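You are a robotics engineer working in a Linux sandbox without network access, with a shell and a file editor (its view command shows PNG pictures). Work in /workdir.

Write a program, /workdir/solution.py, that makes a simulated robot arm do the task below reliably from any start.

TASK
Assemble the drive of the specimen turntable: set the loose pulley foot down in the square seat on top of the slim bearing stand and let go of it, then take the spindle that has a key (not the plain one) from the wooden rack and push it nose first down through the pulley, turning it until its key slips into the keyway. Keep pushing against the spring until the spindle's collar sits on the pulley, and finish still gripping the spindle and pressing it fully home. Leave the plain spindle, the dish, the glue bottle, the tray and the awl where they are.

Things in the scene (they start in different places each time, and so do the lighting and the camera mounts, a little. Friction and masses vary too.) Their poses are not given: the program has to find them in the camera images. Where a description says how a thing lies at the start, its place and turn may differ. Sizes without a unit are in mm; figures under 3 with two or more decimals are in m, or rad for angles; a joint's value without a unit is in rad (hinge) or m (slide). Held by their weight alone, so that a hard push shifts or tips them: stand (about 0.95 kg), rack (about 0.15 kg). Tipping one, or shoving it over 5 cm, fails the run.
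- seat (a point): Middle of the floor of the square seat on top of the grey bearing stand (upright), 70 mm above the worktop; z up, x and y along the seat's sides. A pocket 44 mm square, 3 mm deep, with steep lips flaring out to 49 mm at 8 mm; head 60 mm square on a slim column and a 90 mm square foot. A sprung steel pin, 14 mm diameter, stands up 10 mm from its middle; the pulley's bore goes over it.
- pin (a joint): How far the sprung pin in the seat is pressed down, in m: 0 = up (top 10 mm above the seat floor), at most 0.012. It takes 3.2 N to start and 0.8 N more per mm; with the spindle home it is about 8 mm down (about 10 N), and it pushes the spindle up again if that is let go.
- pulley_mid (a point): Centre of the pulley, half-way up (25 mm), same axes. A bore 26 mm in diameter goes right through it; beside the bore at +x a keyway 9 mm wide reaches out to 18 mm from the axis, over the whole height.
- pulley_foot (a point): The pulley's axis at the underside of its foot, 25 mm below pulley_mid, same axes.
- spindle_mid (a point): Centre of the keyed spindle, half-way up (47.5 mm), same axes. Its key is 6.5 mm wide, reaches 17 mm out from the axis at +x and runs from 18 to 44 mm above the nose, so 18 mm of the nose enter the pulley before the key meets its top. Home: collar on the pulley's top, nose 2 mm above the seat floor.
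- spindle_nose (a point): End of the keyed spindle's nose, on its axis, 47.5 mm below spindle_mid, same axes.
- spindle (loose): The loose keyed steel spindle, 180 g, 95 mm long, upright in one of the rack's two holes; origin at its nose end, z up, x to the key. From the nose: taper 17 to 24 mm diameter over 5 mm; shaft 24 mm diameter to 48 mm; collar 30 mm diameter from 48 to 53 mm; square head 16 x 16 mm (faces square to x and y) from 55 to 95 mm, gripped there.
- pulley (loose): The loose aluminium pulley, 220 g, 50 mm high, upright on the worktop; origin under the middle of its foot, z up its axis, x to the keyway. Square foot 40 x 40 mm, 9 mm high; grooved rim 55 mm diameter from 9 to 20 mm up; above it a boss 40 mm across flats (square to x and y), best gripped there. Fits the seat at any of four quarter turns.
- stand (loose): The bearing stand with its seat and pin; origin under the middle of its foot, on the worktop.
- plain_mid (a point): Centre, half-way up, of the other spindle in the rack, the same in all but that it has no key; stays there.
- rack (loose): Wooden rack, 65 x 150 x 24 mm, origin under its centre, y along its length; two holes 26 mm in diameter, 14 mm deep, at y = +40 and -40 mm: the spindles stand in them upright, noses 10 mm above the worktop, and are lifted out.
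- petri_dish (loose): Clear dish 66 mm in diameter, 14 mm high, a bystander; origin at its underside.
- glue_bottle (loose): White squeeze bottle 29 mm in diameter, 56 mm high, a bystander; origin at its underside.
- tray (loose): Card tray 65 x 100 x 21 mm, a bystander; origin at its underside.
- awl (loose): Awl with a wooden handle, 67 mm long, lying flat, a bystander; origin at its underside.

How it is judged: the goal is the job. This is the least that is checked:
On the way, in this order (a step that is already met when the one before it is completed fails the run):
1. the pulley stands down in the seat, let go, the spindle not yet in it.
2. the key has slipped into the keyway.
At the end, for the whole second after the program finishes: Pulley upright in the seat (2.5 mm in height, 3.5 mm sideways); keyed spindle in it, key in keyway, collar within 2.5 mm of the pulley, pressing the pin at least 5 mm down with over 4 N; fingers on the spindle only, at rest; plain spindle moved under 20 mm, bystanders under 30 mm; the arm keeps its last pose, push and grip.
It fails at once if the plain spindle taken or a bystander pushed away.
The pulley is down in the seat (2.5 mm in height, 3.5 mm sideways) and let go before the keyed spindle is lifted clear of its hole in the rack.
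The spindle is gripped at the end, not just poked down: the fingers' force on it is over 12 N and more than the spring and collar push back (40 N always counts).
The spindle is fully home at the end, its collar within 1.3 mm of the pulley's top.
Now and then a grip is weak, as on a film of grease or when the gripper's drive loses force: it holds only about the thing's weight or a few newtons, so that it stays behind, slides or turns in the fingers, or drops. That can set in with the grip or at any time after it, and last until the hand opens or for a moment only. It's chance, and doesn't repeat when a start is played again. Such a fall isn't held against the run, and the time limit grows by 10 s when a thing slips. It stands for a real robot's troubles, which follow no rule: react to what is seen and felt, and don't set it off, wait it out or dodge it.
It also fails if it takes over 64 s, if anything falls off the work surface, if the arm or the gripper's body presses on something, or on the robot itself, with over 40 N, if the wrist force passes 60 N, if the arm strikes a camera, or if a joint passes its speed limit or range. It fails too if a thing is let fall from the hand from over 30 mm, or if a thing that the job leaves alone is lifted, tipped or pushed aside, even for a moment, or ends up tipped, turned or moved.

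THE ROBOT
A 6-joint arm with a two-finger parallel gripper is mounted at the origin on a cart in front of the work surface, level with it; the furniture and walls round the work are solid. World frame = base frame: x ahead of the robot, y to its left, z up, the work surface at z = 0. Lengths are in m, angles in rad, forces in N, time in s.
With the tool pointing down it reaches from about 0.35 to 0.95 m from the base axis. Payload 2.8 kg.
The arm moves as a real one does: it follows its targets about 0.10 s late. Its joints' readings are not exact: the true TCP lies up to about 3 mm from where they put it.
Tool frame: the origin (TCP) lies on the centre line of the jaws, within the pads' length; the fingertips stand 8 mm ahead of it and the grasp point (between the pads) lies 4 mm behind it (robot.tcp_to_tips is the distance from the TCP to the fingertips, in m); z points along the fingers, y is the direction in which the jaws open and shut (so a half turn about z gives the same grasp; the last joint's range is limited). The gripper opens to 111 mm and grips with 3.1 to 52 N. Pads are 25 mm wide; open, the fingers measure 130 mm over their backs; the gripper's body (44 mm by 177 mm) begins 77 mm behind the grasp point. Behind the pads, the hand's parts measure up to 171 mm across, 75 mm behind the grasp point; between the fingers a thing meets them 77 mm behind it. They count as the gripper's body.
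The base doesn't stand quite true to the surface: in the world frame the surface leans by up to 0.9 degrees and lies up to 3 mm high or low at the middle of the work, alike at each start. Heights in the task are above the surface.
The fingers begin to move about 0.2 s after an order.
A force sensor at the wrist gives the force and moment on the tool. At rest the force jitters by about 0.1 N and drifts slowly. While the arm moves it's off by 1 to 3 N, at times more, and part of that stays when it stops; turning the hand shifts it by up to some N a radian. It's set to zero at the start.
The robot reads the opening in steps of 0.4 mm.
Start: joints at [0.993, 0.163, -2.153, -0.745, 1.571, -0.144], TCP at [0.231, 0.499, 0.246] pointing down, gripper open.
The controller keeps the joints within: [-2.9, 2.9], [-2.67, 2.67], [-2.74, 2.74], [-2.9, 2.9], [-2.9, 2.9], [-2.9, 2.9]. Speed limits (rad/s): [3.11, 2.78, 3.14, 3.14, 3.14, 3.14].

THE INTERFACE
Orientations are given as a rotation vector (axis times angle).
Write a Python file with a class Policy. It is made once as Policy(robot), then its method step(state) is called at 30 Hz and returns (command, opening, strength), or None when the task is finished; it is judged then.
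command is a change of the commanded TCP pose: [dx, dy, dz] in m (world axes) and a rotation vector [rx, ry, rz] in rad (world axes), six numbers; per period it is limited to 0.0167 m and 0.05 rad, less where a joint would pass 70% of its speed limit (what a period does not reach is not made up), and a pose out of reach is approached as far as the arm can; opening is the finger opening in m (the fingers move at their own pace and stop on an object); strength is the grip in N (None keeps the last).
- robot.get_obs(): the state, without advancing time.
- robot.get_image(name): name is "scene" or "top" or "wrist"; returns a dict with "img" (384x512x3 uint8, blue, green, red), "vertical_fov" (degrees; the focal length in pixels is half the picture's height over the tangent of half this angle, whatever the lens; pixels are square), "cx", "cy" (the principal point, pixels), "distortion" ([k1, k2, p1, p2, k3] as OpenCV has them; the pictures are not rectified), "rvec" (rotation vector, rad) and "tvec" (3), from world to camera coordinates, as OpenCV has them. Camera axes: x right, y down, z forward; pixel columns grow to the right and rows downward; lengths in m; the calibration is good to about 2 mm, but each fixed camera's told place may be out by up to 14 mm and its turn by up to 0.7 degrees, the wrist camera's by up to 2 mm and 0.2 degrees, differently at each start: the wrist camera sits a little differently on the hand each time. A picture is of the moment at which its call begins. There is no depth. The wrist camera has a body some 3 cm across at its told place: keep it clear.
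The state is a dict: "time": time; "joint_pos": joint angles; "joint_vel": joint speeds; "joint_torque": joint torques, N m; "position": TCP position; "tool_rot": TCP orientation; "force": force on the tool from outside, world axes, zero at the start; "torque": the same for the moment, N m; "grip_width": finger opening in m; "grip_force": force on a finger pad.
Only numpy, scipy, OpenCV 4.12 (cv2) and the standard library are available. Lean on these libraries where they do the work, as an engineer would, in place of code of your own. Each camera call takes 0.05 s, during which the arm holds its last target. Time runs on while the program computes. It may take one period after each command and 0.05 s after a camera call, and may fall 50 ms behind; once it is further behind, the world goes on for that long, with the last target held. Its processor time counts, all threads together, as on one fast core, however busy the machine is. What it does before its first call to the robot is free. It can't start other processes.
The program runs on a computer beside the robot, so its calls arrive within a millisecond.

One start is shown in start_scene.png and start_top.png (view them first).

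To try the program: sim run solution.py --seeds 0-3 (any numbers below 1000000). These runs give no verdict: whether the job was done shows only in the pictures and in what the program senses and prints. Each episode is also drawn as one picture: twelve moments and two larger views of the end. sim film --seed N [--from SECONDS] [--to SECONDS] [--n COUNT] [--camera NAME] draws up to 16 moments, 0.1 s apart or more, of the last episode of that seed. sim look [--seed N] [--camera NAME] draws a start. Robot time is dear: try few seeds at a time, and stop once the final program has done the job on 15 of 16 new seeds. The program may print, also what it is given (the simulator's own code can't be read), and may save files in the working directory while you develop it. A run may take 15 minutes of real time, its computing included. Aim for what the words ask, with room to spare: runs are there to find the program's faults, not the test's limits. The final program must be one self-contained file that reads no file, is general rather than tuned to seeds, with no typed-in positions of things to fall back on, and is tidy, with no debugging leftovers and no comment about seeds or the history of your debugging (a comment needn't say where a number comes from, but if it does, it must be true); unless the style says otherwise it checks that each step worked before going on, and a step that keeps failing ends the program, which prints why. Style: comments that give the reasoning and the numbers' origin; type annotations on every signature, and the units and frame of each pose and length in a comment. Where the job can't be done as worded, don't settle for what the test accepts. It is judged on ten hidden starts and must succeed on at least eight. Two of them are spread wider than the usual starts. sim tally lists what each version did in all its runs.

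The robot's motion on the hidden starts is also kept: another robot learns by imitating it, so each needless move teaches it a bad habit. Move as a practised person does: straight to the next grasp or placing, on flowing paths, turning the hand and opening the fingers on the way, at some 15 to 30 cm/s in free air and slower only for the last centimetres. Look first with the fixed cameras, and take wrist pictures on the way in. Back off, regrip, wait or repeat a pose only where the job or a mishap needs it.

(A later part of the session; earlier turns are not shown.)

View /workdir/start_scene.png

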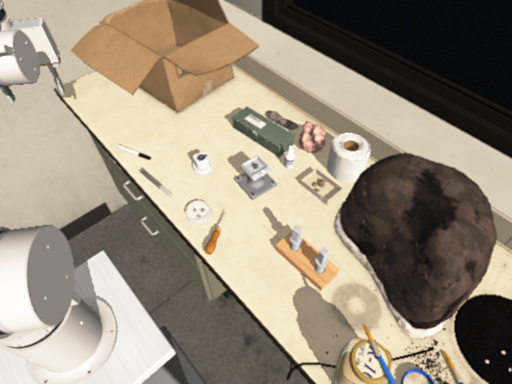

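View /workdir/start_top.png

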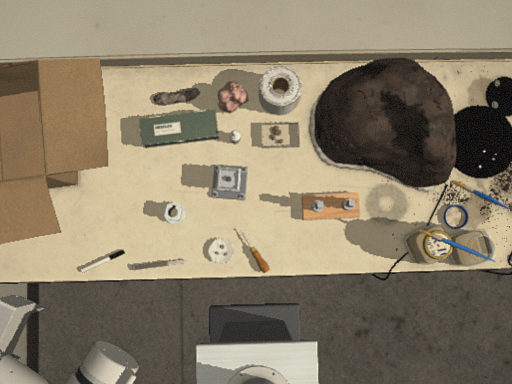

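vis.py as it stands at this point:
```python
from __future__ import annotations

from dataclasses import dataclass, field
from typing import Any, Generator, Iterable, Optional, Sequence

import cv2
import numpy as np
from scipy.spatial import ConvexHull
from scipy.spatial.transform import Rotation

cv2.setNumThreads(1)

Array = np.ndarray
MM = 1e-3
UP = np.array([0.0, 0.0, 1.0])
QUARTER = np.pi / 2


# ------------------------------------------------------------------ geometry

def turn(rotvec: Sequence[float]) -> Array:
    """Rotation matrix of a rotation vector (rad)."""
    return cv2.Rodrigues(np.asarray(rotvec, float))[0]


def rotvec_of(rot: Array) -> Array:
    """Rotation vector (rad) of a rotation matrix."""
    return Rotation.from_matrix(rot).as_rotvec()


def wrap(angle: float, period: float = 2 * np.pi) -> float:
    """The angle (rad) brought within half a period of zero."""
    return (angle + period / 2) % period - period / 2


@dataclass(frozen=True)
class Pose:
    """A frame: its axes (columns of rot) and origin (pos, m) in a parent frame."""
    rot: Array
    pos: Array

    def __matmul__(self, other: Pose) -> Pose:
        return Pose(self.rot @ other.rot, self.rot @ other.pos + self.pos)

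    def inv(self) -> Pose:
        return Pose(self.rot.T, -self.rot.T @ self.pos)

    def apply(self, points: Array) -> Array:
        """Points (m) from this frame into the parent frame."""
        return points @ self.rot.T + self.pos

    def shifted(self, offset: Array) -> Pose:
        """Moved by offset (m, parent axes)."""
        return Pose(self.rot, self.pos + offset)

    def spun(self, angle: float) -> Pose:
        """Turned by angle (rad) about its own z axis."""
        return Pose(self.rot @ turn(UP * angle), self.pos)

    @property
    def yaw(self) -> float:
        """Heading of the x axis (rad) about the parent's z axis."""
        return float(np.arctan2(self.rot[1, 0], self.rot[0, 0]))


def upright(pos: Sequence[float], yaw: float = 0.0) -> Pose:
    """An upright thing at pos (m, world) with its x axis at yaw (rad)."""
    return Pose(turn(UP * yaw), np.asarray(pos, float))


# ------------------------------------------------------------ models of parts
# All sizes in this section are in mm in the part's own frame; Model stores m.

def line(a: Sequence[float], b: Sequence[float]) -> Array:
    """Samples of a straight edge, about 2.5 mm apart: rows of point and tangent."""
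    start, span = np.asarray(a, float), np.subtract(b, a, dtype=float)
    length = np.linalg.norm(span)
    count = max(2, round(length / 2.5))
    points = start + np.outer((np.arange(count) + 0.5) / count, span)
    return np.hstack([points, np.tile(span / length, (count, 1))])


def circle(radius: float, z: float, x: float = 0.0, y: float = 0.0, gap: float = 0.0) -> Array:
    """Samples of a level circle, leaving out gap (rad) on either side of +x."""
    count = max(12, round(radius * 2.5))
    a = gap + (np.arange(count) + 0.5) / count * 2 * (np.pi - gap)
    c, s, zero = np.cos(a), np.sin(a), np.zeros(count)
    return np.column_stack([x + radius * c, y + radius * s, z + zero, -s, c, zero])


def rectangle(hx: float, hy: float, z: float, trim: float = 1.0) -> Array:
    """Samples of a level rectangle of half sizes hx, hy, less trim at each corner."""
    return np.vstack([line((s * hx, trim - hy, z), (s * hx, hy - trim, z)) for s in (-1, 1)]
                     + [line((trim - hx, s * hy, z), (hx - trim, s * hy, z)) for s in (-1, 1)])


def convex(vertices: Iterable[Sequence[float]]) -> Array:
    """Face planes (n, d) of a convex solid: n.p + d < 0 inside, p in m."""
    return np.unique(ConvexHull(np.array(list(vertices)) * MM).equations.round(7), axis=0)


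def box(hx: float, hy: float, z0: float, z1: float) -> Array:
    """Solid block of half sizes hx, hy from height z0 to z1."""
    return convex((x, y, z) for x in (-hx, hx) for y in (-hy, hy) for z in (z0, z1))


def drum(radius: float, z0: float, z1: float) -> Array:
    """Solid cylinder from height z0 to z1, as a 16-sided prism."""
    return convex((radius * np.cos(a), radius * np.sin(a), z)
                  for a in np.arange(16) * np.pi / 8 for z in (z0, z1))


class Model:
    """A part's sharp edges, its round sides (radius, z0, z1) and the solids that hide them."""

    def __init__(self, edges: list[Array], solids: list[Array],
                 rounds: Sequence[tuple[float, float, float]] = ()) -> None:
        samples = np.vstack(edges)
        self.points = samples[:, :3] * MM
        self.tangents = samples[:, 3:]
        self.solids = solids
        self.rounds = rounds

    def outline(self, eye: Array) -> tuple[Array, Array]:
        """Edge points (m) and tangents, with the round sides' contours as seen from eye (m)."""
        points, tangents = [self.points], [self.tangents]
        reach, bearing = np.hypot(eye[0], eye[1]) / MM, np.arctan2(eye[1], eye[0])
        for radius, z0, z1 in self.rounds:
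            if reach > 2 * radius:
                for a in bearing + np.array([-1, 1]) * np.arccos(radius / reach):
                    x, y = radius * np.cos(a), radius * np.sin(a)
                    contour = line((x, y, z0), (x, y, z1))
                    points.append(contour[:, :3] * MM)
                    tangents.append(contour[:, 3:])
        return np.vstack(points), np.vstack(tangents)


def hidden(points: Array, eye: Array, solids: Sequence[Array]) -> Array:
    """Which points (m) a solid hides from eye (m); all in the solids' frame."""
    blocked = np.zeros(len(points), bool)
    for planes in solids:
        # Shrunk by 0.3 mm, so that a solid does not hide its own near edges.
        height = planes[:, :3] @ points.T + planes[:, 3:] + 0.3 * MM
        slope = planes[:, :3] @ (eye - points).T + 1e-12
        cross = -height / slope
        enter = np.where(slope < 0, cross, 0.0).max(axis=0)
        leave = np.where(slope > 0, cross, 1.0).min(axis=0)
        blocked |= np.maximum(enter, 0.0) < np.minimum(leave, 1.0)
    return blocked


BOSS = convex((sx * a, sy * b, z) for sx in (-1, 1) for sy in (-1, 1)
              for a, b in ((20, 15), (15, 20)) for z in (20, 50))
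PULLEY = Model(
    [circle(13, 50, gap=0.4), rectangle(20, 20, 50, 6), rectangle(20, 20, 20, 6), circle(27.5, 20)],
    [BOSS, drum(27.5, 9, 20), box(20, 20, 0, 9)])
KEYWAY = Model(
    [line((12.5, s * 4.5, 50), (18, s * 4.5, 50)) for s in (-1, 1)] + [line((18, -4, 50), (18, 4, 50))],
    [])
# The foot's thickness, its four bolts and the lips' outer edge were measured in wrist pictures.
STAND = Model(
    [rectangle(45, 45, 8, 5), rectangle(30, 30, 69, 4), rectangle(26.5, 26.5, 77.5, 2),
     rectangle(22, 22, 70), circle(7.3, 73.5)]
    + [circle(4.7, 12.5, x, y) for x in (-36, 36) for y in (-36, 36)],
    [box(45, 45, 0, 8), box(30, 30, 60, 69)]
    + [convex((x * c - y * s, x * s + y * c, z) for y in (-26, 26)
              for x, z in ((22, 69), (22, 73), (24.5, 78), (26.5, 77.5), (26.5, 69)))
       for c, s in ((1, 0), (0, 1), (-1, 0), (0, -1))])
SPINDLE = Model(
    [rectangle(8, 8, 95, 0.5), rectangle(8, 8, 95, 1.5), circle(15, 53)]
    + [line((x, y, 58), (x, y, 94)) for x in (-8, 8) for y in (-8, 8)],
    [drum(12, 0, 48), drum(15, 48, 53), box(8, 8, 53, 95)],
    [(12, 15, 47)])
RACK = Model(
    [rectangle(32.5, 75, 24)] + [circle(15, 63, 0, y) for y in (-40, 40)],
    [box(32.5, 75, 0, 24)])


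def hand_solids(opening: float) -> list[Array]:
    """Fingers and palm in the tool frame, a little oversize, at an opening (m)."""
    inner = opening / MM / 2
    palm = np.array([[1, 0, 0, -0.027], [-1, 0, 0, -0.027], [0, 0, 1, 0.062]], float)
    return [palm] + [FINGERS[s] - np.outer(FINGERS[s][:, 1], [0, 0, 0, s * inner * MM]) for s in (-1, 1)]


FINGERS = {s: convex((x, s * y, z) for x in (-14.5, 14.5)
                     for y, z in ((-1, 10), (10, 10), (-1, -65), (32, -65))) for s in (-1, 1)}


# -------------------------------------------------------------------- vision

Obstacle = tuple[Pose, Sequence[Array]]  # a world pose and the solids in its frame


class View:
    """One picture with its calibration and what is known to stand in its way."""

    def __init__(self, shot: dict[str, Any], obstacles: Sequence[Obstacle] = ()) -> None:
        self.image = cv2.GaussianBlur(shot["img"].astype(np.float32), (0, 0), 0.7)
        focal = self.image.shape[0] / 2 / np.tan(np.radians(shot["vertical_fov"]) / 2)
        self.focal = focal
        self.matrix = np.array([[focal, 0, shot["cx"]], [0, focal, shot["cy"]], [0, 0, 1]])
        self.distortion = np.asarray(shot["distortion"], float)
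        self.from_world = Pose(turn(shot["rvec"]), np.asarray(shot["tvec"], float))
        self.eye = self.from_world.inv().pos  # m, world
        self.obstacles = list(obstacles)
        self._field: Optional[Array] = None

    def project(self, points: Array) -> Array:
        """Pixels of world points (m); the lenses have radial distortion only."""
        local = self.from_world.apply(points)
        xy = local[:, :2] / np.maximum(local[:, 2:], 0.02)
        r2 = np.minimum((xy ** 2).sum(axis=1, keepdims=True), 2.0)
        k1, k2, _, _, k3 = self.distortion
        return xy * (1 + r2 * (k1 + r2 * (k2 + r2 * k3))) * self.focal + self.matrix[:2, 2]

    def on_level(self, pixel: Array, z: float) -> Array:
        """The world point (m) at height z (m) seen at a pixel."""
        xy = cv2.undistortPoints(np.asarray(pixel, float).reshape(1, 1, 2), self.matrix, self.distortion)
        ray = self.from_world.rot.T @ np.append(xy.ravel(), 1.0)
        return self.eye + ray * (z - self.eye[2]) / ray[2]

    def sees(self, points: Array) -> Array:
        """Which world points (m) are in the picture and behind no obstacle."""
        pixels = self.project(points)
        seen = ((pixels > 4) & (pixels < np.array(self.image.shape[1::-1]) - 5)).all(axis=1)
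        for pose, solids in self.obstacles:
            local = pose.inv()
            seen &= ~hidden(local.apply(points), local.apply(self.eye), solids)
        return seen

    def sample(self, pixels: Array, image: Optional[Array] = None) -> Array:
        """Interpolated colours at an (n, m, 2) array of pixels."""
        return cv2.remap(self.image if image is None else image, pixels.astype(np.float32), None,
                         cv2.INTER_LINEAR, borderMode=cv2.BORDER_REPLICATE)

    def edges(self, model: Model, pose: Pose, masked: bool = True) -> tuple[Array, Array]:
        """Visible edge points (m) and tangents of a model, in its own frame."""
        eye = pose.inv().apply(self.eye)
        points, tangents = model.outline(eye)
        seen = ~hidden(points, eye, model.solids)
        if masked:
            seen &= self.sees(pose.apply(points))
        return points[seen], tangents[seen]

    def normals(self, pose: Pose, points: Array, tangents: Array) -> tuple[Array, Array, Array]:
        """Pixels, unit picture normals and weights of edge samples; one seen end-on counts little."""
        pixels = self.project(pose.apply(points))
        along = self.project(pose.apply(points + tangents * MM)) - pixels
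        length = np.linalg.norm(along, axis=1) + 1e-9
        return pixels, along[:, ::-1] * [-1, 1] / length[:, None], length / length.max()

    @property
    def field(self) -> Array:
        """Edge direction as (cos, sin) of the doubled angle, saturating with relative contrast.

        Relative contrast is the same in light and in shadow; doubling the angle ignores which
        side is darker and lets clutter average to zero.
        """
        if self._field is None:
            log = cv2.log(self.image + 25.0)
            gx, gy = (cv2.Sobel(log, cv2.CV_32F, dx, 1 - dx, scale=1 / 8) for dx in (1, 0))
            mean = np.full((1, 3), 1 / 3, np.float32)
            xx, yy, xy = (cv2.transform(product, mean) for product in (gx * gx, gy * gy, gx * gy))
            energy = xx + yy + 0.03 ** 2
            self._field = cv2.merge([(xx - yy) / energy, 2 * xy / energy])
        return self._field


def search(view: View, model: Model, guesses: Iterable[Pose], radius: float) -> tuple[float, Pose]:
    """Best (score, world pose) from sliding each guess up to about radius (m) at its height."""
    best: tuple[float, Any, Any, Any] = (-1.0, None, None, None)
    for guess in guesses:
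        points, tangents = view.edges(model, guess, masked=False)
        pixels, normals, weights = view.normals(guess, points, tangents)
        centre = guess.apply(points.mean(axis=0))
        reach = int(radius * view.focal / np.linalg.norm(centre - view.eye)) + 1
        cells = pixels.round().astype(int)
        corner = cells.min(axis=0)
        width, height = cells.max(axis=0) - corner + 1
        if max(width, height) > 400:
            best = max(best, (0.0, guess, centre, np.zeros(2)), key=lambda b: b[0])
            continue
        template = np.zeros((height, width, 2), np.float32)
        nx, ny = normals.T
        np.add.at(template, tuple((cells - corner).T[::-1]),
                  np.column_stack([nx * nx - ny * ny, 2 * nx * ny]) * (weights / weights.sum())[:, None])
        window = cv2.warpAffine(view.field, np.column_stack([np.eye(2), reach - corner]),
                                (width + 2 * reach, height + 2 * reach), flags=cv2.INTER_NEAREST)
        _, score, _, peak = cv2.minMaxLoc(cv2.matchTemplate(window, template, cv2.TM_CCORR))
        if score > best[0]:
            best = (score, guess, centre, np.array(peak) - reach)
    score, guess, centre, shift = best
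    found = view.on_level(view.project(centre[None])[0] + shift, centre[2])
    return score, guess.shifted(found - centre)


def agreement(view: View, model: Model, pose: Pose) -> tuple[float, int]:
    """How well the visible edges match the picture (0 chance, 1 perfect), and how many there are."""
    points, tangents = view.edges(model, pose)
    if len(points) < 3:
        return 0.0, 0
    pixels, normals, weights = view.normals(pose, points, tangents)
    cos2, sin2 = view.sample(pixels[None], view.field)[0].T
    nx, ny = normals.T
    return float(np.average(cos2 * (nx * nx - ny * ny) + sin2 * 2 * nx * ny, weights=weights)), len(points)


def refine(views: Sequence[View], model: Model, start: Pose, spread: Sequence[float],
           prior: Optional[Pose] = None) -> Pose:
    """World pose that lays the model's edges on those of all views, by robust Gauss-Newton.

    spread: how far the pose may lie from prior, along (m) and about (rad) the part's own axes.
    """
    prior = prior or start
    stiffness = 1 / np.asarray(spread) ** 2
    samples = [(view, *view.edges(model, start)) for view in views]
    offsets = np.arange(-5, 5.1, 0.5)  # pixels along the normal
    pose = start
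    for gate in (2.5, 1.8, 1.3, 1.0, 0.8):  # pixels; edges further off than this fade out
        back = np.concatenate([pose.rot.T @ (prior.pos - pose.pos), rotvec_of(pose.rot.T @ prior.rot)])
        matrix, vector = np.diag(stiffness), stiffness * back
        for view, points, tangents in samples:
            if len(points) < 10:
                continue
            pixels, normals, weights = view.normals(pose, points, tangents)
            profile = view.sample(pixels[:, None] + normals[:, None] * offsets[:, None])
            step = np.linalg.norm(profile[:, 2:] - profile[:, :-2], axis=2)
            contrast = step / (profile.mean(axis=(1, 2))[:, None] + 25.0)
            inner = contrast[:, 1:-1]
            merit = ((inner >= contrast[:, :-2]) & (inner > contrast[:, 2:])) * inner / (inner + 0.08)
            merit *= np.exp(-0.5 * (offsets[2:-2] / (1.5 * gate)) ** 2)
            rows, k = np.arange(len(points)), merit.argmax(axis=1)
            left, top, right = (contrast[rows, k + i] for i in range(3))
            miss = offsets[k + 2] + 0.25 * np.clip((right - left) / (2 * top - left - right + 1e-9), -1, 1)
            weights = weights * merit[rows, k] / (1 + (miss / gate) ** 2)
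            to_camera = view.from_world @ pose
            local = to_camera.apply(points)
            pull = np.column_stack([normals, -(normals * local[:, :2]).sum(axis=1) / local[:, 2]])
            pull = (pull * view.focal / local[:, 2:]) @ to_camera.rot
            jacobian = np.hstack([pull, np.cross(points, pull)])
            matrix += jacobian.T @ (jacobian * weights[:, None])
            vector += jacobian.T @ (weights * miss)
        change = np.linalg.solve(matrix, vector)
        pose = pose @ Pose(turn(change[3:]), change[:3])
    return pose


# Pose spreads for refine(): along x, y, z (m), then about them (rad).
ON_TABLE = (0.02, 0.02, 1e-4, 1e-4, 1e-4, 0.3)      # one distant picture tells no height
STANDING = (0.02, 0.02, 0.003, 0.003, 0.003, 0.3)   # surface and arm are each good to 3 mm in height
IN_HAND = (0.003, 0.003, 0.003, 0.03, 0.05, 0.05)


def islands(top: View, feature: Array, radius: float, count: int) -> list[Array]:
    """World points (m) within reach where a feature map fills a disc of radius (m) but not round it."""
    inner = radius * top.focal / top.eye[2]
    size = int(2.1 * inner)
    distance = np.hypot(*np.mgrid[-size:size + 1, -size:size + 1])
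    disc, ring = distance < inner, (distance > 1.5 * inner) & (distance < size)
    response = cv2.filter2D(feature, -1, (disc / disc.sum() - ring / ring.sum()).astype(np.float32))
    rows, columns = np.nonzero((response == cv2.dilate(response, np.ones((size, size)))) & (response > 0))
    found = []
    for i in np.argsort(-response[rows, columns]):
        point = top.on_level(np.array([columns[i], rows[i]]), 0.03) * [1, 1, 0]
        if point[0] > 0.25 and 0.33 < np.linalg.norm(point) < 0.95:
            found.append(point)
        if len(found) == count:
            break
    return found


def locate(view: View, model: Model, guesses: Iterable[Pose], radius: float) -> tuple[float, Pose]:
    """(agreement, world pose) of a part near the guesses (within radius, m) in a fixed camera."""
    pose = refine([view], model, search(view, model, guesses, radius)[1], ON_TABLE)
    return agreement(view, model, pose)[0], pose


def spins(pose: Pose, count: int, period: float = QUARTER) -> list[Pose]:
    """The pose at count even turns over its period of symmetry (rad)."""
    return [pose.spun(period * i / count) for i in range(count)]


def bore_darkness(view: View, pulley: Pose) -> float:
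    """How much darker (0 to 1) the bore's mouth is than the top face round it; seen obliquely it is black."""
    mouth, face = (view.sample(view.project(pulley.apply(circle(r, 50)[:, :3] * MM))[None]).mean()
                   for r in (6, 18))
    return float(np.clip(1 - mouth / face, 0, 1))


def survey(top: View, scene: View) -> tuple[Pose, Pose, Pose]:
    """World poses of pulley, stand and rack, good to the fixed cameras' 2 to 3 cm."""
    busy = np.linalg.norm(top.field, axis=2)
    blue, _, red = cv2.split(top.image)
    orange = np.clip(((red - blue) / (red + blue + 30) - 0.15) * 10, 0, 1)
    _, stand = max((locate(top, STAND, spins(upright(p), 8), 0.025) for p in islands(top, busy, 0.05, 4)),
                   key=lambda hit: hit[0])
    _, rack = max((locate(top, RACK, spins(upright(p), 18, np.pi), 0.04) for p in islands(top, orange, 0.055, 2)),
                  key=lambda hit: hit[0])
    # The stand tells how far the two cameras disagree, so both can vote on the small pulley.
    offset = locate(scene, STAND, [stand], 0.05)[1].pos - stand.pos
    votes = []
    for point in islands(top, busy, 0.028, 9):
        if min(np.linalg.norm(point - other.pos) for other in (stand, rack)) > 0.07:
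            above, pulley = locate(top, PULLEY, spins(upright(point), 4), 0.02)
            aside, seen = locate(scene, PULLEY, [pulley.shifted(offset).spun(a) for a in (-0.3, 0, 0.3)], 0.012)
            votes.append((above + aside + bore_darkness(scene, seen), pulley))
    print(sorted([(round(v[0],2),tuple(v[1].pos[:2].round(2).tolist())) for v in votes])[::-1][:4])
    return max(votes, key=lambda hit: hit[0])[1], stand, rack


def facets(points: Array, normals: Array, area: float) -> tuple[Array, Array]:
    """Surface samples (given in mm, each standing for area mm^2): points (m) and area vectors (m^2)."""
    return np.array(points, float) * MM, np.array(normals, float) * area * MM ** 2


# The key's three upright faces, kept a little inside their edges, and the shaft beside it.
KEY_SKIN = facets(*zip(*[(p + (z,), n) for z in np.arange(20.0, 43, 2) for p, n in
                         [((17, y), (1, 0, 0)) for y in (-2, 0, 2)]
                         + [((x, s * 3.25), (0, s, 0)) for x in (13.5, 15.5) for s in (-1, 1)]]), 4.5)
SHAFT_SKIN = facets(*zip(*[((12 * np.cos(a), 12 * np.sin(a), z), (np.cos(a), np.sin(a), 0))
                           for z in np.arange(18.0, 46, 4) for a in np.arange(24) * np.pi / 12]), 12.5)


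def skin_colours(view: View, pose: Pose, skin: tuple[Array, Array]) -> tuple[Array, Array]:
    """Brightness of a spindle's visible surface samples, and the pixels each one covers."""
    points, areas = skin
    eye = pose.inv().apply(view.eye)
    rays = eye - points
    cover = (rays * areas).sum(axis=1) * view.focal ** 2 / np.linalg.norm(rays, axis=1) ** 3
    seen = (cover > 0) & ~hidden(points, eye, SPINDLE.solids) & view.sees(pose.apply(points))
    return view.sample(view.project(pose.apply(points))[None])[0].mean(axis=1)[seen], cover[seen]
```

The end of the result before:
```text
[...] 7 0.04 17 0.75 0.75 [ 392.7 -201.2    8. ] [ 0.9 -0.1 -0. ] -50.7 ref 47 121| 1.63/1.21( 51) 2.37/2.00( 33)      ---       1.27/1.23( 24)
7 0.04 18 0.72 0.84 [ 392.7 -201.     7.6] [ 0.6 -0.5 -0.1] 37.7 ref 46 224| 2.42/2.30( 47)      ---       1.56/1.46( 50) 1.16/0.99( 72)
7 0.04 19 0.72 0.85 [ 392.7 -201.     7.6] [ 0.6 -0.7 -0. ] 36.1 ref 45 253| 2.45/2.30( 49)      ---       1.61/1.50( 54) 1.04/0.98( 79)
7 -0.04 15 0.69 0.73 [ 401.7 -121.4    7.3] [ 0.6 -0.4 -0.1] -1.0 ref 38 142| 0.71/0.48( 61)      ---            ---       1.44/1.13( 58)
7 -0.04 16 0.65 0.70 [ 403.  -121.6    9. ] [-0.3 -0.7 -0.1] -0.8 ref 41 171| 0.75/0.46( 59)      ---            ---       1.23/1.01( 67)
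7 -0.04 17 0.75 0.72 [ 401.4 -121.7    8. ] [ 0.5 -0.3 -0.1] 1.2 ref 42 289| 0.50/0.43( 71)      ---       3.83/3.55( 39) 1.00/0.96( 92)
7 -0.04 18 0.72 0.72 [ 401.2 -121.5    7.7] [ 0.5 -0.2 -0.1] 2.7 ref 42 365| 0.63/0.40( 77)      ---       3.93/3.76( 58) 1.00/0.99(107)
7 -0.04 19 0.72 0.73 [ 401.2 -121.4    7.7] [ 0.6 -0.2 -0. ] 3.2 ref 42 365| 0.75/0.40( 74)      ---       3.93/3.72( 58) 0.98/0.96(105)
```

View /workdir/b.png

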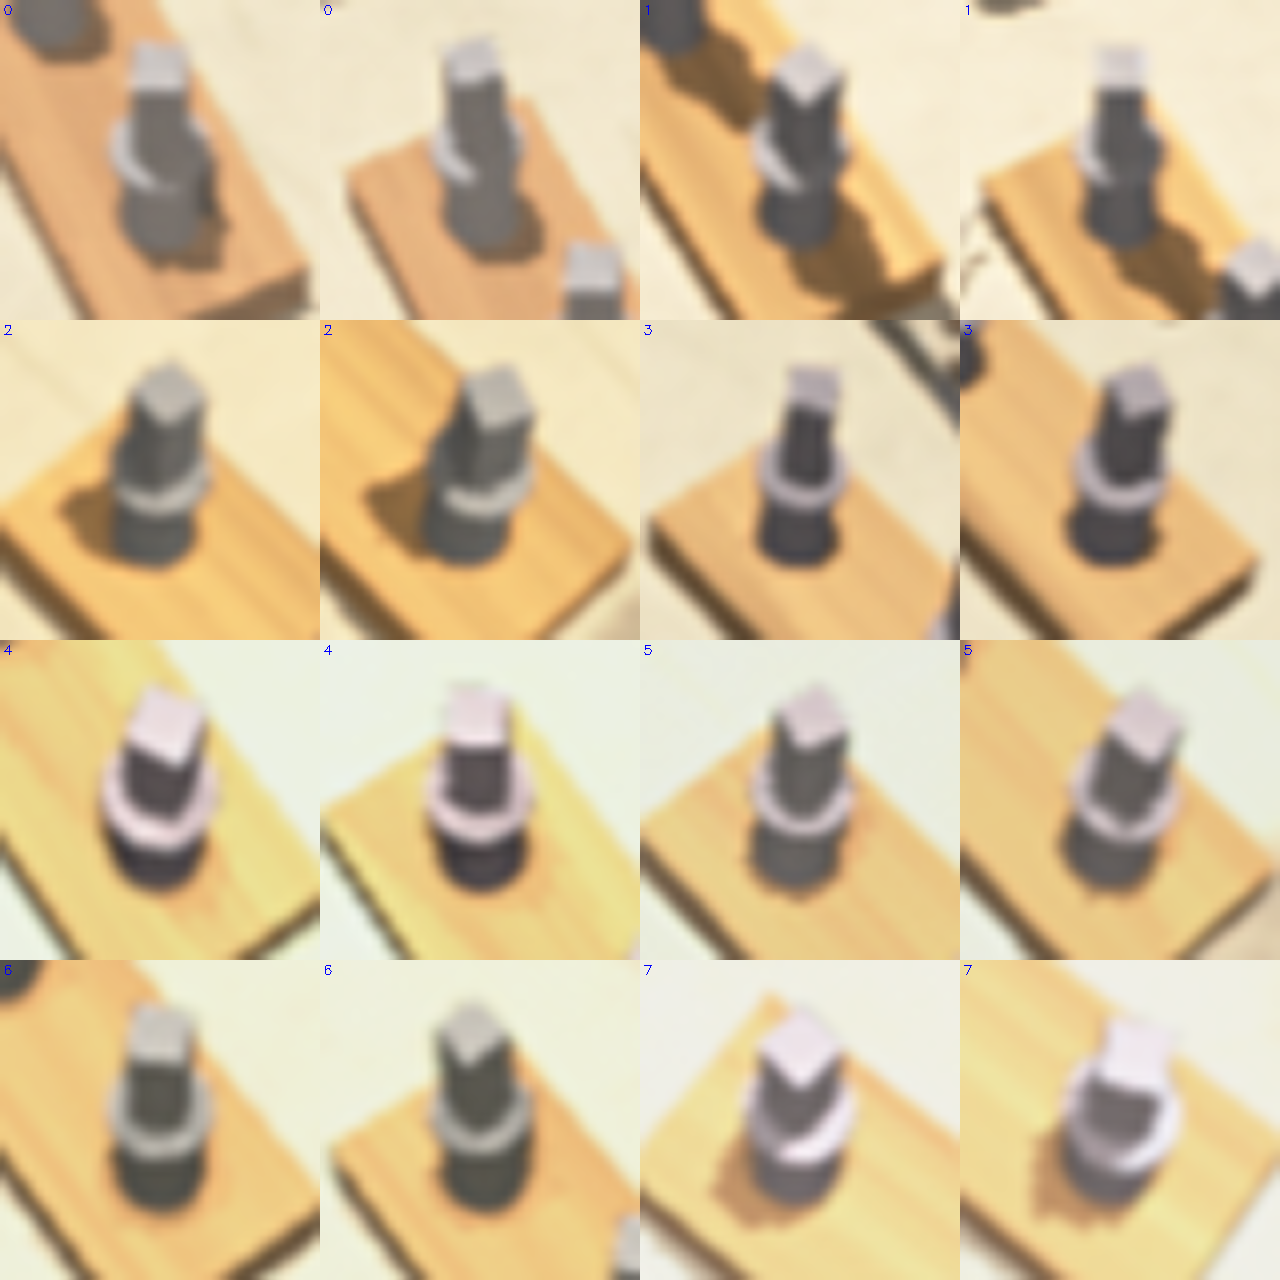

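```bash
cd /workdir; python3 - <<'E'
s=open('vis.py').read()
s=s.replace("""    print(sorted([(round(v[0],2),tuple(v[1].pos[:2].round(2).tolist())) for v in votes])[::-1][:4])\n""","")
s=s.replace("[line((12.5, s * 4.5, 50), (18, s * 4.5, 50)) for s in (-1, 1)] + [line((18, -4, 50), (18, 4, 50))],\n    [])","[line((12.5, s * 4.5, 50), (17.5, s * 4.5, 50)) for s in (-1, 1)] * 2, [])")
open('vis.py','w').write(s)
E
cat > ctl.py <<'E'


def quantile(values: Array, weights: Array, share: float) -> float:
    """Weighted quantile."""
    return float(np.quantile(values, share, weights=weights, method="inverted_cdf"))


def key_evidence(view: View, spindle: Pose) -> Array:
    """For each quarter turn of a spindle: above 0 if a key shows there, below 0 if none does.

    In the pictures the key is at most 0.77 times as bright as the shaft; the bare shaft is at
    least 0.93 times, and the wood or worktop behind it brighter still. One clear view gives 1.
    """
    evidence = np.zeros(4)
    shaft, shaft_cover = skin_colours(view, spindle, SHAFT_SKIN)
    if shaft_cover.sum() < 60:
        return evidence
    for i, pose in enumerate(spins(spindle, 4, 2 * np.pi)):
        key, cover = skin_colours(view, pose, KEY_SKIN)
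        if cover.sum() > 20:
            ratio = quantile(key, cover, 0.25) / quantile(shaft, shaft_cover, 0.6)
            evidence[i] = np.clip((0.85 - ratio) / 0.12, -1, 1) * min(cover.sum() / 55, 1.0)
    return evidence


def keyway_evidence(view: View, pulley: Pose) -> Array:
    """For each quarter turn of a pulley: how much its top looks notched there (edges and darkness)."""
    poses = spins(pulley, 4, 2 * np.pi)
    spots = np.array([pose.apply(np.array([15.0, 0, 50]) * MM) for pose in poses])
    shade = view.sample(view.project(spots)[None])[0].mean(axis=1)
    edges = np.array([agreement(view, KEYWAY, pose)[0] for pose in poses])
    return (edges + np.clip(1 - shade / np.median(shade), 0, 1)) * view.sees(spots)


class Track:
    """What is known of one upright part's world pose, improved by each wrist picture."""

    def __init__(self, model: Model, pose: Pose, doubt: float, turns: int = 1,
                 landmark: float = 0.0) -> None:
        self.model = model
        self.pose = pose
        self.doubt = doubt        # m; how far off the position may be
        self.turns = turns        # headings to try within a quarter turn, until one is seen
        self.landmark = landmark  # m; height on the axis that a picture must show to be of use
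        self.sightings: list[tuple[View, Pose]] = []
        self.height_weight = 0.0

    def share(self, view: View) -> float:
        """The share of the part's edges that are in the picture and not covered."""
        return float(view.sees(self.pose.apply(view.edges(self.model, self.pose, masked=False)[0])).mean())

    def update(self, view: View, measure_height: bool = True) -> bool:
        """Fit the part in a new picture; False if it is not clearly seen there."""
        share = self.share(view)
        if share < 0.4 or (self.landmark and not view.sees(self.pose.apply(UP[None] * self.landmark))[0]):
            return False
        _, pose = search(view, self.model, spins(self.pose, self.turns), self.doubt)
        weight, height = 0.0, pose.pos[2]
        if measure_height and share > 0.75:
            # Height comes from apparent size: average it over the pictures, the near ones counting most.
            pose = refine(view, self.model, pose, STANDING)
            weight = share / np.linalg.norm(pose.pos - view.eye) ** 4
            height += (pose.pos[2] - height) * weight / (weight + self.height_weight)
        middle = pose.apply(self.model.points.mean(axis=0))
        on_ray = view.on_level(view.project(middle[None])[0], middle[2] + height - pose.pos[2])
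        pose = refine(view, self.model, upright(pose.pos + on_ray - middle, pose.yaw), ON_TABLE)
        score, count = agreement(view, self.model, pose)
        trace('track', self, view, pose, share, score)
        if score < 0.5 or count < 30:
            return False
        self.pose = pose.spun(wrap(pose.yaw - self.pose.yaw, QUARTER) + self.pose.yaw - pose.yaw)
        self.height_weight += weight
        self.doubt, self.turns = 0.006, 1
        self.sightings.append((view, self.pose))
        return True

    def evidence(self, measure: Callable[[View, Pose], Array]) -> Array:
        """A measure of the four quarter turns, summed over all pictures of the part."""
        return sum((measure(view, upright(pose.pos, self.pose.yaw)) for view, pose in self.sightings), np.zeros(4))


def trace(*a): pass


# -------------------------------------------------------------------- motion

PERIOD = 1 / 30      # s
CRUISE = 0.19        # m/s, mean over a stroke; its peak is 1.5 times that
TURN_RATE = 0.9      # rad/s, mean over a stroke; its peak stays under the 1.5 rad/s allowed
DOWN = np.diag([1.0, -1.0, -1.0])  # tool axes in the world, pointing down at heading 0


def hand_at(pos: Array, yaw: float) -> Pose:
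    """World pose of the tool pointing down, TCP at pos (m), camera side towards yaw (rad)."""
    return Pose(turn(UP * yaw) @ DOWN, np.asarray(pos, float))


def bearing(pos: Array) -> float:
    """Direction (rad) from the robot's base to a world point (m)."""
    return float(np.arctan2(pos[1], pos[0]))


@dataclass
class Stroke:
    """One smooth change of the tool's pose."""
    shift: Array     # m, world
    spin: Array      # rad, rotation vector in the world
    start: float     # s on the path's clock
    duration: float  # s

    def progress(self, clock: float) -> float:
        t = min(max((clock - self.start) / self.duration, 0.0), 1.0)
        return t * t * (3 - 2 * t)


class Path:
    """The commanded tool pose as a sum of overlapping strokes.

    Overlapping rounds the corners, and lets a new picture correct a move without stopping it.
    """

    def __init__(self, pose: Pose) -> None:
        self.base = self.now = pose  # world
        self.strokes: list[Stroke] = []
        self.clock = 0.0             # s; stands still while a picture is taken

    def at(self, clock: float) -> Pose:
        """The commanded world pose at a time (s) on the path's clock."""
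        rot, pos = self.base.rot, self.base.pos
        for stroke in self.strokes:
            share = stroke.progress(clock)
            rot, pos = turn(stroke.spin * share) @ rot, pos + stroke.shift * share
        return Pose(rot, pos)

    @property
    def goal(self) -> Pose:
        return self.at(np.inf)

    def go(self, goal: Pose, least: float = 0.3, delay: float = 0.0) -> float:
        """Add a stroke to goal (world) after delay, lasting at least least (s); returns its end time."""
        last = self.goal
        spin = rotvec_of(goal.rot @ last.rot.T)
        if abs(spin[2]) > QUARTER:
            # The last joint cannot pass behind the hand, so a long turn goes round the front.
            change = wrap(goal.yaw - bearing(goal.pos)) - wrap(last.yaw - bearing(last.pos))
            if change * spin[2] < 0:
                spin *= 1 - 2 * np.pi / np.linalg.norm(spin)
        shift = goal.pos - last.pos
        duration = max(least, np.linalg.norm(shift) / CRUISE, np.linalg.norm(spin) / TURN_RATE)
        self.strokes.append(Stroke(shift, spin, self.clock + delay, duration))
        return self.clock + delay + duration

    def nudge(self, shift: Array, spin: float = 0.0) -> None:
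        """Move by shift (m, world) and turn by spin (rad, about the vertical) in the next period."""
        self.base = Pose(turn(UP * spin) @ self.base.rot, self.base.pos + shift)

    def halt(self) -> None:
        """Drop what is left of all strokes."""
        self.base, self.strokes = self.now, []

    def advance(self) -> Array:
        """The next period's command; the clock is slowed if it would be too large to be followed."""
        for step in PERIOD * np.array([1.0, 0.85, 0.7, 0.5, 0.3]):
            pose = self.at(self.clock + step)
            shift, spin = pose.pos - self.now.pos, rotvec_of(pose.rot @ self.now.rot.T)
            if np.linalg.norm(shift) < 0.0115 and np.linalg.norm(spin) < 0.047:
                break
        self.clock += step
        self.now = pose
        if all(stroke.progress(self.clock) == 1 for stroke in self.strokes):
            self.halt()
        return np.concatenate([shift, spin])


# ------------------------------------------------------------------- the job

Routine = Generator[None, None, Any]  # yields once per control period


class Failure(Exception):
    """The job cannot go on."""


class Mishap(Exception):
    """A step went wrong and may be tried again."""


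@dataclass(frozen=True)
class Grasp:
    """How a part is taken; lengths in m."""
    name: str
    model: Model
    width: float    # across the gripped flats
    opening: float  # on the way in
    height: float   # of the TCP above the part's origin
    top: float      # of the part above its origin


# The fingertips, 8 mm below the TCP, stop 5 mm above the pulley's rim and 10 mm above the collar.
PULLEY_GRASP = Grasp("pulley", PULLEY, 0.040, 0.068, 0.033, 0.050)
SPINDLE_GRASP = Grasp("spindle", SPINDLE, 0.016, 0.042, 0.071, 0.095)
GRIP = 48.0          # N; over the 40 N that always counts as gripped
SEAT = 0.070         # m, seat floor above the stand's origin
HOLES = [upright((0, y, 0.010)) for y in (0.04, -0.04)]  # spindle poses in the rack's frame
HOME = 0.002         # m, spindle's nose above the pulley's foot when home


class Policy:
    """Seats the pulley, then pushes the keyed spindle home through it."""

    def __init__(self, robot: Any) -> None:
        self.robot = robot
        self.state: dict[str, Any] = robot.get_obs()
        self.path = Path(self.tool)
        self.opening = float(self.state["grip_width"])  # m
        self.held: Optional[Grasp] = None
        self.in_hand = upright((0, 0, 0))  # the held part's pose in the tool frame
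        self.job = self.assemble()

    def step(self, state: dict[str, Any]) -> Optional[tuple[Array, float, float]]:
        """One control period: (pose change, opening in m, grip in N), or None when over."""
        self.state = state
        try:
            next(self.job)
        except StopIteration:
            return None
        except (Failure, Mishap) as failure:
            print(f"Giving up: {failure}")
            return None
        return self.path.advance(), self.opening, GRIP

    @property
    def tool(self) -> Pose:
        """The tool's measured world pose."""
        return Pose(turn(self.state["tool_rot"]), np.asarray(self.state["position"]))

    @property
    def carried(self) -> Pose:
        """The held part's world pose."""
        return self.tool @ self.in_hand

    # -- small steps

    def until(self, clock: float) -> Routine:
        """Let the path run up to a time (s) on its clock."""
        while self.path.clock < clock:
            yield

    def picture(self) -> View:
        """A wrist picture, with the hand marked as standing in its way."""
        self.state = self.robot.get_obs()
        return View(self.robot.get_image("wrist"), [(self.tool, hand_solids(self.state["grip_width"]))])

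    def fly(self, aim: Callable[[], Pose], look: Callable[[], Routine], moments: Sequence[float],
            delay: float = 0.0) -> Routine:
        """Move to aim() (tool pose, world), looking at given shares of the way and correcting the aim.

        Returns the time (s, path clock) of arrival, which is still ahead.
        """
        start = self.path.clock + delay
        end = arrival = self.path.go(aim(), 0.9, delay)
        for moment in moments:
            yield from self.until(start + moment * (end - start))
            yield from look()
            arrival = self.path.go(aim(), max(0.25, arrival - self.path.clock))
        return arrival

    def grip(self, grasp: Grasp, part: Pose) -> Routine:
        """Close on a part standing at a world pose and measure how it sits in the fingers."""
        self.opening = 0.0
        deadline = self.path.clock + 1.5
        while self.state["grip_force"] < 0.6 * GRIP and self.path.clock < deadline:
            yield
        if abs(self.state["grip_width"] - grasp.width) > 0.003:
            raise Mishap(f"the fingers missed the {grasp.name}")
        view = self.picture()
        seen = refine(view, grasp.model, search(view, grasp.model, [part], 0.005)[1], ON_TABLE)
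        trace('grip', grasp, view, seen, 1, agreement(view, grasp.model, seen)[0])
        self.held, self.in_hand = grasp, self.tool.inv() @ seen

    def check_hold(self) -> Routine:
        """Picture the held part and follow it if it has moved; returns the view, the part masked."""
        view, expected = self.picture(), self.carried
        seen = refine(view, self.held.model, expected, IN_HAND)
        trace('hold', self.held, view, seen, 1, agreement(view, self.held.model, seen)[0], expected.inv() @ seen)
        view.obstacles.append((expected, self.held.model.solids))
        yield
        return view

    def tool_for(self, part: Pose) -> Pose:
        """The tool's world pose that brings the held part to a world pose, the hand pointing down."""
        yaw = part.yaw + self.in_hand.yaw
        return hand_at(part.pos - hand_at(np.zeros(3), yaw).apply(self.in_hand.pos), yaw)

    def feel_down(self, floor: float, force: float, speed: float, zero: Array) -> Routine:
        """Lower until pushed back by force (N) or the TCP is at height floor (m); True on contact."""
        while True:
            push = self.state["force"] - zero
            if push[2] > force:
                return True
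            if self.tool.pos[2] < floor:
                return False
            side = push[:2] * max(0.0, 1 - 1.0 / (np.linalg.norm(push[:2]) + 1e-9))
            self.path.nudge(np.append(np.clip(side * 0.002, -0.01, 0.01),
                                      -speed * np.clip(1 - push[2] / force, 0.15, 1)) * PERIOD)
            yield

    # -- the steps of the job

    def assemble(self) -> Routine:
        pulley, stand, rack = survey(View(self.robot.get_image("top")), View(self.robot.get_image("scene")))
        self.pulley = Track(PULLEY, pulley, 0.035, 6)
        self.stand = Track(STAND, stand, 0.035)
        self.rack = Track(RACK, rack, 0.035)
        yield from self.take_pulley()
        offset = self.pulley.pose.pos - pulley.pos
        self.stand.pose = stand.shifted(offset)
        yield from self.seat_pulley()
        self.rack.pose = rack.shifted(self.stand.pose.pos - stand.pos)
        yield from self.take_spindle()
        yield from self.insert_spindle()

    def take_pulley(self) -> Routine:
        pulley, grasp = self.pulley, PULLEY_GRASP
        # Half-way between the hand's heading now and at the stand, so that it never turns back.
        heading = (self.tool.yaw + bearing(self.stand.pose.pos)) / 2

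        def aim(height: float = grasp.top + 0.04) -> Pose:
            nonlocal heading
            if pulley.sightings:
                heading += wrap(pulley.pose.yaw - heading, QUARTER)
            return hand_at(pulley.pose.pos + UP * height, heading)

        def look() -> Routine:
            pulley.update(self.picture())
            yield

        self.opening = grasp.opening
        arrival = yield from self.fly(aim, look, (0.4, 0.6, 0.85))
        if not pulley.sightings:
            raise Mishap("the pulley is not where the fixed cameras saw it")
        yield from self.until(arrival - 0.25)
        down = self.path.go(aim(grasp.height), 0.8)
        yield from self.until(arrival + 0.05)
        yield from look()
        down = self.path.go(aim(grasp.height), down - self.path.clock)
        yield from self.until(down - 0.15)
        self.keyway = pulley.evidence(keyway_evidence)
        trace('keyway', self.keyway)
        yield from self.grip(grasp, pulley.pose.spun(QUARTER * self.keyway.argmax()))

    def seat_pulley(self) -> Routine:
        stand = self.stand
        heading = bearing(stand.pose.pos)

        def aim(height: float = 0.024) -> Pose:
            yaw = heading + wrap(stand.pose.yaw - heading + self.in_hand.yaw, QUARTER) - 2 * self.in_hand.yaw
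            yaw = heading - self.in_hand.yaw
            yaw += wrap(stand.pose.yaw - yaw, QUARTER)
            return self.tool_for(upright(stand.pose.pos + UP * (SEAT + height), yaw))

        def look() -> Routine:
            view = yield from self.check_hold()
            stand.update(view)

        start = self.path.goal
        self.path.go(start.shifted(UP * (aim().pos[2] - start.pos[2])), 0.8)
        arrival = yield from self.fly(aim, look, (0.15, 0.45, 0.7), 0.35)
        if not stand.sightings:
            raise Mishap("the stand is not where the fixed cameras saw it")
        yield from self.until(arrival - 0.1)
        yield from self.until(self.path.go(aim(0.011), 0.4) + 0.05)
        zero = self.state["force"].copy()
        yield from self.feel_down(aim(0.003).pos[2], 4.0, 0.025, zero)
        yield from self.feel_down(aim(-0.005).pos[2], 4.0, 0.012, zero)
        trace('seat', self.tool.pos - aim(0).pos, self.state["force"] - zero)
        placed = self.carried
        self.held, self.opening = None, PULLEY_GRASP.opening
        while self.state["grip_width"] < 0.046:
            yield
        self.pulley = Track(PULLEY, upright(placed.pos, placed.yaw), 0.006)

    def take_spindle(self) -> Routine:
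        rack, grasp = self.rack, SPINDLE_GRASP
        spindles = [Track(SPINDLE, rack.pose @ hole, 0.005, 8, grasp.top) for hole in HOLES]
        keyed: Optional[Track] = None
        key_turn = 0.0
        heading = self.tool.yaw

        def aim(height: float = grasp.top + 0.04) -> Pose:
            if keyed is None:
                return hand_at(rack.pose.pos + UP * (height + 0.01), heading)
            change = wrap(self.pulley.pose.yaw - keyed.pose.yaw - key_turn)
            options = heading + wrap(keyed.pose.yaw - heading, QUARTER) + QUARTER * np.array([0, -1, 1])
            yaw = next(a for a in options if abs(a + change - bearing(self.pulley.pose.pos) + 0.16) < 2.5)
            return hand_at(keyed.pose.pos + UP * height, yaw)

        def look() -> Routine:
            nonlocal keyed, key_turn
            view = self.picture()
            if keyed is not None:
                keyed.update(view, False)
                return
            if not rack.update(view):
                return
            yield
            for spindle, hole in zip(spindles, HOLES):
                spindle.pose = upright((rack.pose @ hole).pos, spindle.pose.yaw)
                spindle.update(view, False)
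                yield
            evidence = np.array([spindle.evidence(key_evidence) for spindle in spindles])
            trace('key', evidence)
            second, first = np.sort(evidence.ravel())[-2:]
            if first > 0.8 and second < 0.2:
                which, quarter = divmod(int(evidence.argmax()), 4)
                keyed, key_turn = spindles[which], quarter * QUARTER

        start = self.path.goal
        rise = self.path.go(start.shifted(UP * (self.pulley.pose.pos[2] + 0.085 - start.pos[2])), 0.55)
        yield from self.until(rise - 0.27)
        view = self.picture()
        if not self.pulley.update(view, False):
            raise Mishap("the pulley is not in the seat")
        trace('keyway', self.pulley.evidence(keyway_evidence), self.stand.pose.inv() @ self.pulley.pose)
        self.opening = grasp.opening
        arrival = yield from self.fly(aim, look, (0.3, 0.55, 0.85))
        for side in (np.array([-0.12, -0.05, 0.02]),):
            if keyed is None:
                yield from self.until(arrival-0.1)
                yield from self.until(self.path.go(aim().shifted(side), 0.6))
                yield from look()
                arrival = self.path.go(aim(), 0.6)
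        if keyed is None:
            raise Failure("no key")
        yield from self.until(arrival - 0.2)
        down = self.path.go(aim(grasp.height), 0.85)
        yield from self.until(arrival + 0.05)
        yield from look()
        down = self.path.go(aim(grasp.height), down - self.path.clock)
        yield from self.until(down - 0.15)
        yield from self.grip(grasp, keyed.pose.spun(key_turn))

    def insert_spindle(self) -> Routine:
        pulley = self.pulley

        def aim(height: float = 0.068) -> Pose:
            return self.tool_for(pulley.pose.shifted(UP * height))

        def look() -> Routine:
            view = yield from self.check_hold()
            pulley.update(view, False)

        start = self.path.goal
        self.path.go(start.shifted(UP * 0.02), 0.55)
        self.path.go(start.shifted(UP * (aim().pos[2] - start.pos[2])), 0.8, 0.3)
        arrival = yield from self.fly(aim, look, (0.1, 0.6, 0.85), 0.7)
        yield from self.until(arrival - 0.1)
        yield from self.until(self.path.go(aim(0.053), 0.4) + 0.05)
        zero = self.state["force"].copy()
        hit = yield from self.feel_down(aim(0.012).pos[2], 6.0, 0.03, zero)
        trace('bore', hit, self.tool.pos - aim(0).pos, self.state["force"] - zero)
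        if hit:
            raise Mishap("stuck")
        yield from self.feel_down(aim(-0.005).pos[2], 17.0, 0.02, zero)
        trace('home', self.tool.pos - aim(HOME).pos, self.state["force"] - zero)
        yield from self.until(self.path.clock + 0.5)
        trace('home', self.tool.pos - aim(HOME).pos, self.state["force"] - zero)
        yield from self.check_hold()
E
python3 - <<'E'
s=open('/workdir/vis.py').read()
s=s.replace("from typing import Any,","from typing import Any, Callable,").replace("dataclass, field","dataclass")
a=s.index("def refine(");b=s.index("# Pose spreads")
s=s[:a]+'''def refine(view: View, model: Model, start: Pose, spread: Sequence[float]) -> Pose:
    """World pose near start that lays the model's edges on the picture's, by robust Gauss-Newton.

    spread: how far it may lie from start, along (m) and about (rad) the part's own axes.
    """
    points, tangents = view.edges(model, start)
    if len(points) < 10:
        return start
    stiffness = 1 / np.asarray(spread) ** 2
    offsets, rows = np.arange(-5, 5.1, 0.5), np.arange(len(points))  # offsets: pixels along the normal
    pose, moved = start, np.zeros(6)
    for gate in (2.5, 1.8, 1.3, 1.0, 0.8):  # pixels; edges further off than this fade out
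        # Across each model edge, find the nearest clear step in colour to a fraction of a pixel.
        pixels, normals, weights = view.normals(pose, points, tangents)
        profile = view.sample(pixels[:, None] + normals[:, None] * offsets[:, None])
        contrast = np.linalg.norm(profile[:, 2:] - profile[:, :-2], axis=2)
        contrast /= profile.mean(axis=(1, 2))[:, None] + 25.0
        inner = contrast[:, 1:-1]
        merit = ((inner >= contrast[:, :-2]) & (inner > contrast[:, 2:])) * inner / (inner + 0.08)
        merit *= np.exp(-0.5 * (offsets[2:-2] / (1.5 * gate)) ** 2)
        k = merit.argmax(axis=1)
        left, top, right = (contrast[rows, k + i] for i in range(3))
        miss = offsets[k + 2] + 0.25 * np.clip((right - left) / (2 * top - left - right + 1e-9), -1, 1)
        weights = weights * merit[rows, k] / (1 + (miss / gate) ** 2)
        # How each miss changes as the part moves and turns.
        to_camera = view.from_world @ pose
        local = to_camera.apply(points)
        pull = np.column_stack([normals, -(normals * local[:, :2]).sum(axis=1) / local[:, 2]])
        pull = (pull * view.focal / local[:, 2:]) @ to_camera.rot
        jacobian = np.hstack([pull, np.cross(points, pull)])
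        change = np.linalg.solve(jacobian.T @ (jacobian * weights[:, None]) + np.diag(stiffness),
                                 jacobian.T @ (weights * miss) - stiffness * moved)
        pose, moved = pose @ Pose(turn(change[3:]), change[:3]), moved + change
    return pose


'''+s[b:]
s=s.replace("refine([view],","refine(view,")
open('/workdir/work.py','w').write(s+open('/workdir/ctl.py').read())
E
cat > dev.py <<'E'
import sys,pickle,time,zlib,numpy as np
sys.path.insert(0,'/workdir')
import work as W
class Rb:
    def __init__(s,r,log): s.r=r;s.log=log;s.tcp_to_tips=r.tcp_to_tips
    def get_obs(s): s.last=s.r.get_obs();return s.last
    def get_image(s,n):
        im=s.r.get_image(n);s.log['pics'].append((n,s.last,im));return im
def fmt(x):
    if isinstance(x,W.Pose): return f'{(x.pos*1e3).round(1)} r{np.degrees(W.rotvec_of(x.rot)).round(1)}'
    if isinstance(x,np.ndarray): return str(x.round(4 if np.abs(x).max()<.05 else 2)).replace('\n','')
    return f'{x:.2f}' if isinstance(x,float) else str(x)
NAMES={id(getattr(W,n)):n for n in('PULLEY','STAND','RACK','SPINDLE')}
class Policy:
    def __init__(s,r):
        s.log=dict(pics=[],steps=[],fits=[],txt=[]);W.trace=s.trace;s.p=W.Policy(Rb(r,s.log))
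    def trace(s,tag,*a):
        if tag in('track','grip','hold'):
            n=NAMES[id(a[0].model)];s.log['fits'].append((tag,n,len(s.log['pics'])-1,a[2].rot,a[2].pos,a[4]));a=(n,len(s.log['pics'])-1)+a[2:]
        s.log['txt'].append(f"{s.p.state['time']:.2f} {tag} "+' '.join(map(fmt,a)))
    def step(s,st):
        t=time.process_time()
        try: out=s.p.step(st)
        except Exception:
            import traceback;print(traceback.format_exc());out=None
        s.log['steps'].append((st,s.p.path.now.pos,s.p.path.now.yaw,s.p.opening,time.process_time()-t))
        if out is None:
            k='%08x'%zlib.crc32(s.log['pics'][0][2]['tvec'].tobytes());print('log',k[:4]);print('\n'.join(s.log['txt']))
            pickle.dump(s.log,open(f'/workdir/data/run_{k[:4]}.pkl','wb'))
        return out
E
sim run dev.py --seeds 0-1
```

```text
seed 0: ran (10.37 s, 0.12 s of it while the program computed)
  peaks (forces smoothed over 0.04 s; joint_speed as a share of its limit): {'wrist_N': 12.62, 'joint_speed': 0.21}
  printed:
    Giving up: no key
    log dfed
    0.99 track PULLEY 2 [468.1 284.   -4.3] r[ -0.   0. 103.] 1.00 0.66
    1.41 track PULLEY 3 [467.8 283.5  -5.1] r[-0.   0.  13.1] 1.00 0.65
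    1.96 track PULLEY 4 [466.2 284.4  -4.7] r[ 0.   0.  13.4] 1.00 0.70
    2.34 track PULLEY 5 [465.9 284.6  -4.4] r[ 0.   0.  13.7] 1.00 0.61
    2.76 keyway [-1.32 -1.01  6.82 -1.16]
    3.26 grip PULLEY 6 [466.4 283.1  -4.4] r[  -0.     0.  -165.5] 1 0.85
    3.84 hold PULLEY 7 [472.8 283.1  55.7] r[  -0.7   -0.2 -166.3] 1 0.88 [0.4 0.2 1.2] r[ 0.2 -1.4 -0.6]
    4.22 hold PULLEY 8 [497.2 222.8  97.8] r[-1.000e-01  2.000e-01 -1.763e+02] 1 0.88 [0.1 0.1 1.8] r[ 0.1 -1.2 -0.5]
    4.31 track STAND 8 [543.   92.1  -2.6] r[ 0.   0.  73.9] 0.98 0.72
    4.54 hold PULLEY 9 [520.6 152.3  95.6] r[ -1.5  -0.4 173.4] 1 0.70 [-0.4 -0.1  0.1] r[-0.2  0.2  0.4]
    4.62 track STAND 9 [542.5  91.5  -2.1] r[ 0.   0.  73.8] 0.96 0.63
    6.33 seat [ 0.0006  0.0001 -0.0035] [-1.36 -0.12  9.31]
    6.92 track PULLEY 10 [544.   91.7  64.5] r[ -0.   -0.  163.1] 0.81 0.52
    6.92 keyway [ 0.   -0.1  -0.05 -0.11] [ 0.6 -1.3 66.6] r[-0.   0.  89.3]
    7.31 track RACK 11 [459.7 -93.   -2.1] r[  0.   0. 166.] 0.71 0.61
    7.42 track SPINDLE 11 [470.3 -54.2   7.9] r[  -0.     0.  -113.3] 0.91 0.76
    7.46 key [[ 0.    0.    0.    0.  ] [-0.71  0.   -0.4  -1.  ]]
    7.62 track RACK 12 [458.3 -93.3  -4. ] r[  0.   -0.  166.2] 0.93 0.48
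    8.01 track RACK 13 [461.9 -93.6  -3.2] r[ -0.   -0.  165.8] 0.93 0.46
    8.93 track RACK 14 [458.4 -91.9  -3.6] r[  0.   -0.  165.8] 1.00 0.78
    9.01 track SPINDLE 14 [ 449.2 -131.     6.4] r[   0.     0.  -135.2] 1.00 0.76
    9.04 track SPINDLE 14 [468.8 -53.2   6.4] r[  0.   -0.  158.3] 1.00 0.70
    9.07 key [[ 0.    0.    0.    0.  ] [-1.42 -1.   -1.04 -1.  ]]
seed 1: ran (10.38 s, 0.1 s of it while the program computed)
  peaks (forces smoothed over 0.04 s; joint_speed as a share of its limit): {'wrist_N': 9.73, 'joint_speed': 0.33}
  printed:
    Giving up: no key
    log 1c01
    1.00 track PULLEY 2 [454.6 226.9  -1.8] r[ 0.   0.  -6.4] 0.99 0.67
    1.42 track PULLEY 3 [454.5 226.4  -2.9] r[ 0.   0.  -6.3] 1.00 0.65
    1.97 track PULLEY 4 [454.1 227.   -3.6] r[ 0.   0.  -6.4] 1.00 0.74
    2.35 track PULLEY 5 [454.  227.3  -3.7] r[ 0.   0.  -6.8] 1.00 0.69
    2.77 keyway [ 5.21 -0.91 -0.49 -0.76]
    3.27 grip PULLEY 6 [454.  227.1  -3.7] r[ 0.   0.  -6.9] 1 0.84
    3.82 hold PULLEY 7 [459.4 230.1  47.7] r[ 0.7  0.7 -5.7] 1 0.88 [-0.8  0.4  0. ] r[0.4 1.4 0.6]
    4.17 hold PULLEY 8 [481.7 185.5  89.7] r[0.6 1.  0.9] 1 0.91 [-0.6  0.4  0.6] r[0.5 1.5 0.4]
    4.25 track STAND 8 [550.   64.8  -5.8] r[-0.   0.  15.9] 1.00 0.76
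    4.48 hold PULLEY 9 [521.6 121.4  98. ] r[0.  0.5 9.9] 1 0.90 [-0.5  0.3  0.8] r[0.2 1.5 0.7]
    4.57 track STAND 9 [549.2  65.6  -5.3] r[ 0.  -0.  15.2] 0.88 0.78
    5.83 seat [0.0006 0.0003 0.0005] [-1.31 -0.3  10.6 ]
    6.43 track PULLEY 10 [550.7  65.9  65.1] r[ 0.   0.  14.7] 0.78 0.73
    6.43 keyway [ 1.5  -0.07  0.   -0.16] [ 1.5 -0.1 70.5] r[-0.   0.  -0.5]
    7.92 track RACK 13 [ 476.  -223.9   -4.2] r[0.  0.  1.2] 0.84 0.70
    8.00 track SPINDLE 13 [ 476.1 -184.1    5.8] r[ 0.   0.  -2.2] 1.00 0.70
    8.07 key [[ 0.77 -0.77  0.   -0.43] [ 0.    0.    0.    0.  ]]
    8.93 track RACK 14 [ 475.9 -222.7   -4.3] r[0. 0. 1.] 0.90 0.73
    9.02 track SPINDLE 14 [ 476.  -183.3    5.7] r[ 0.   0.  -2.1] 0.88 0.76
    9.05 track SPINDLE 14 [ 477.6 -263.5    5.7] r[ 0.  -0.  69.4] 1.00 0.69
    9.08 key [[ 0.76 -0.77 -0.81 -1.38] [ 0.    0.    0.    0.  ]]
seed 0 drawn, picture: /workdir/pics/film_13_0.png
seed 1 drawn, picture: /workdir/pics/film_13_1.png
2 run
```

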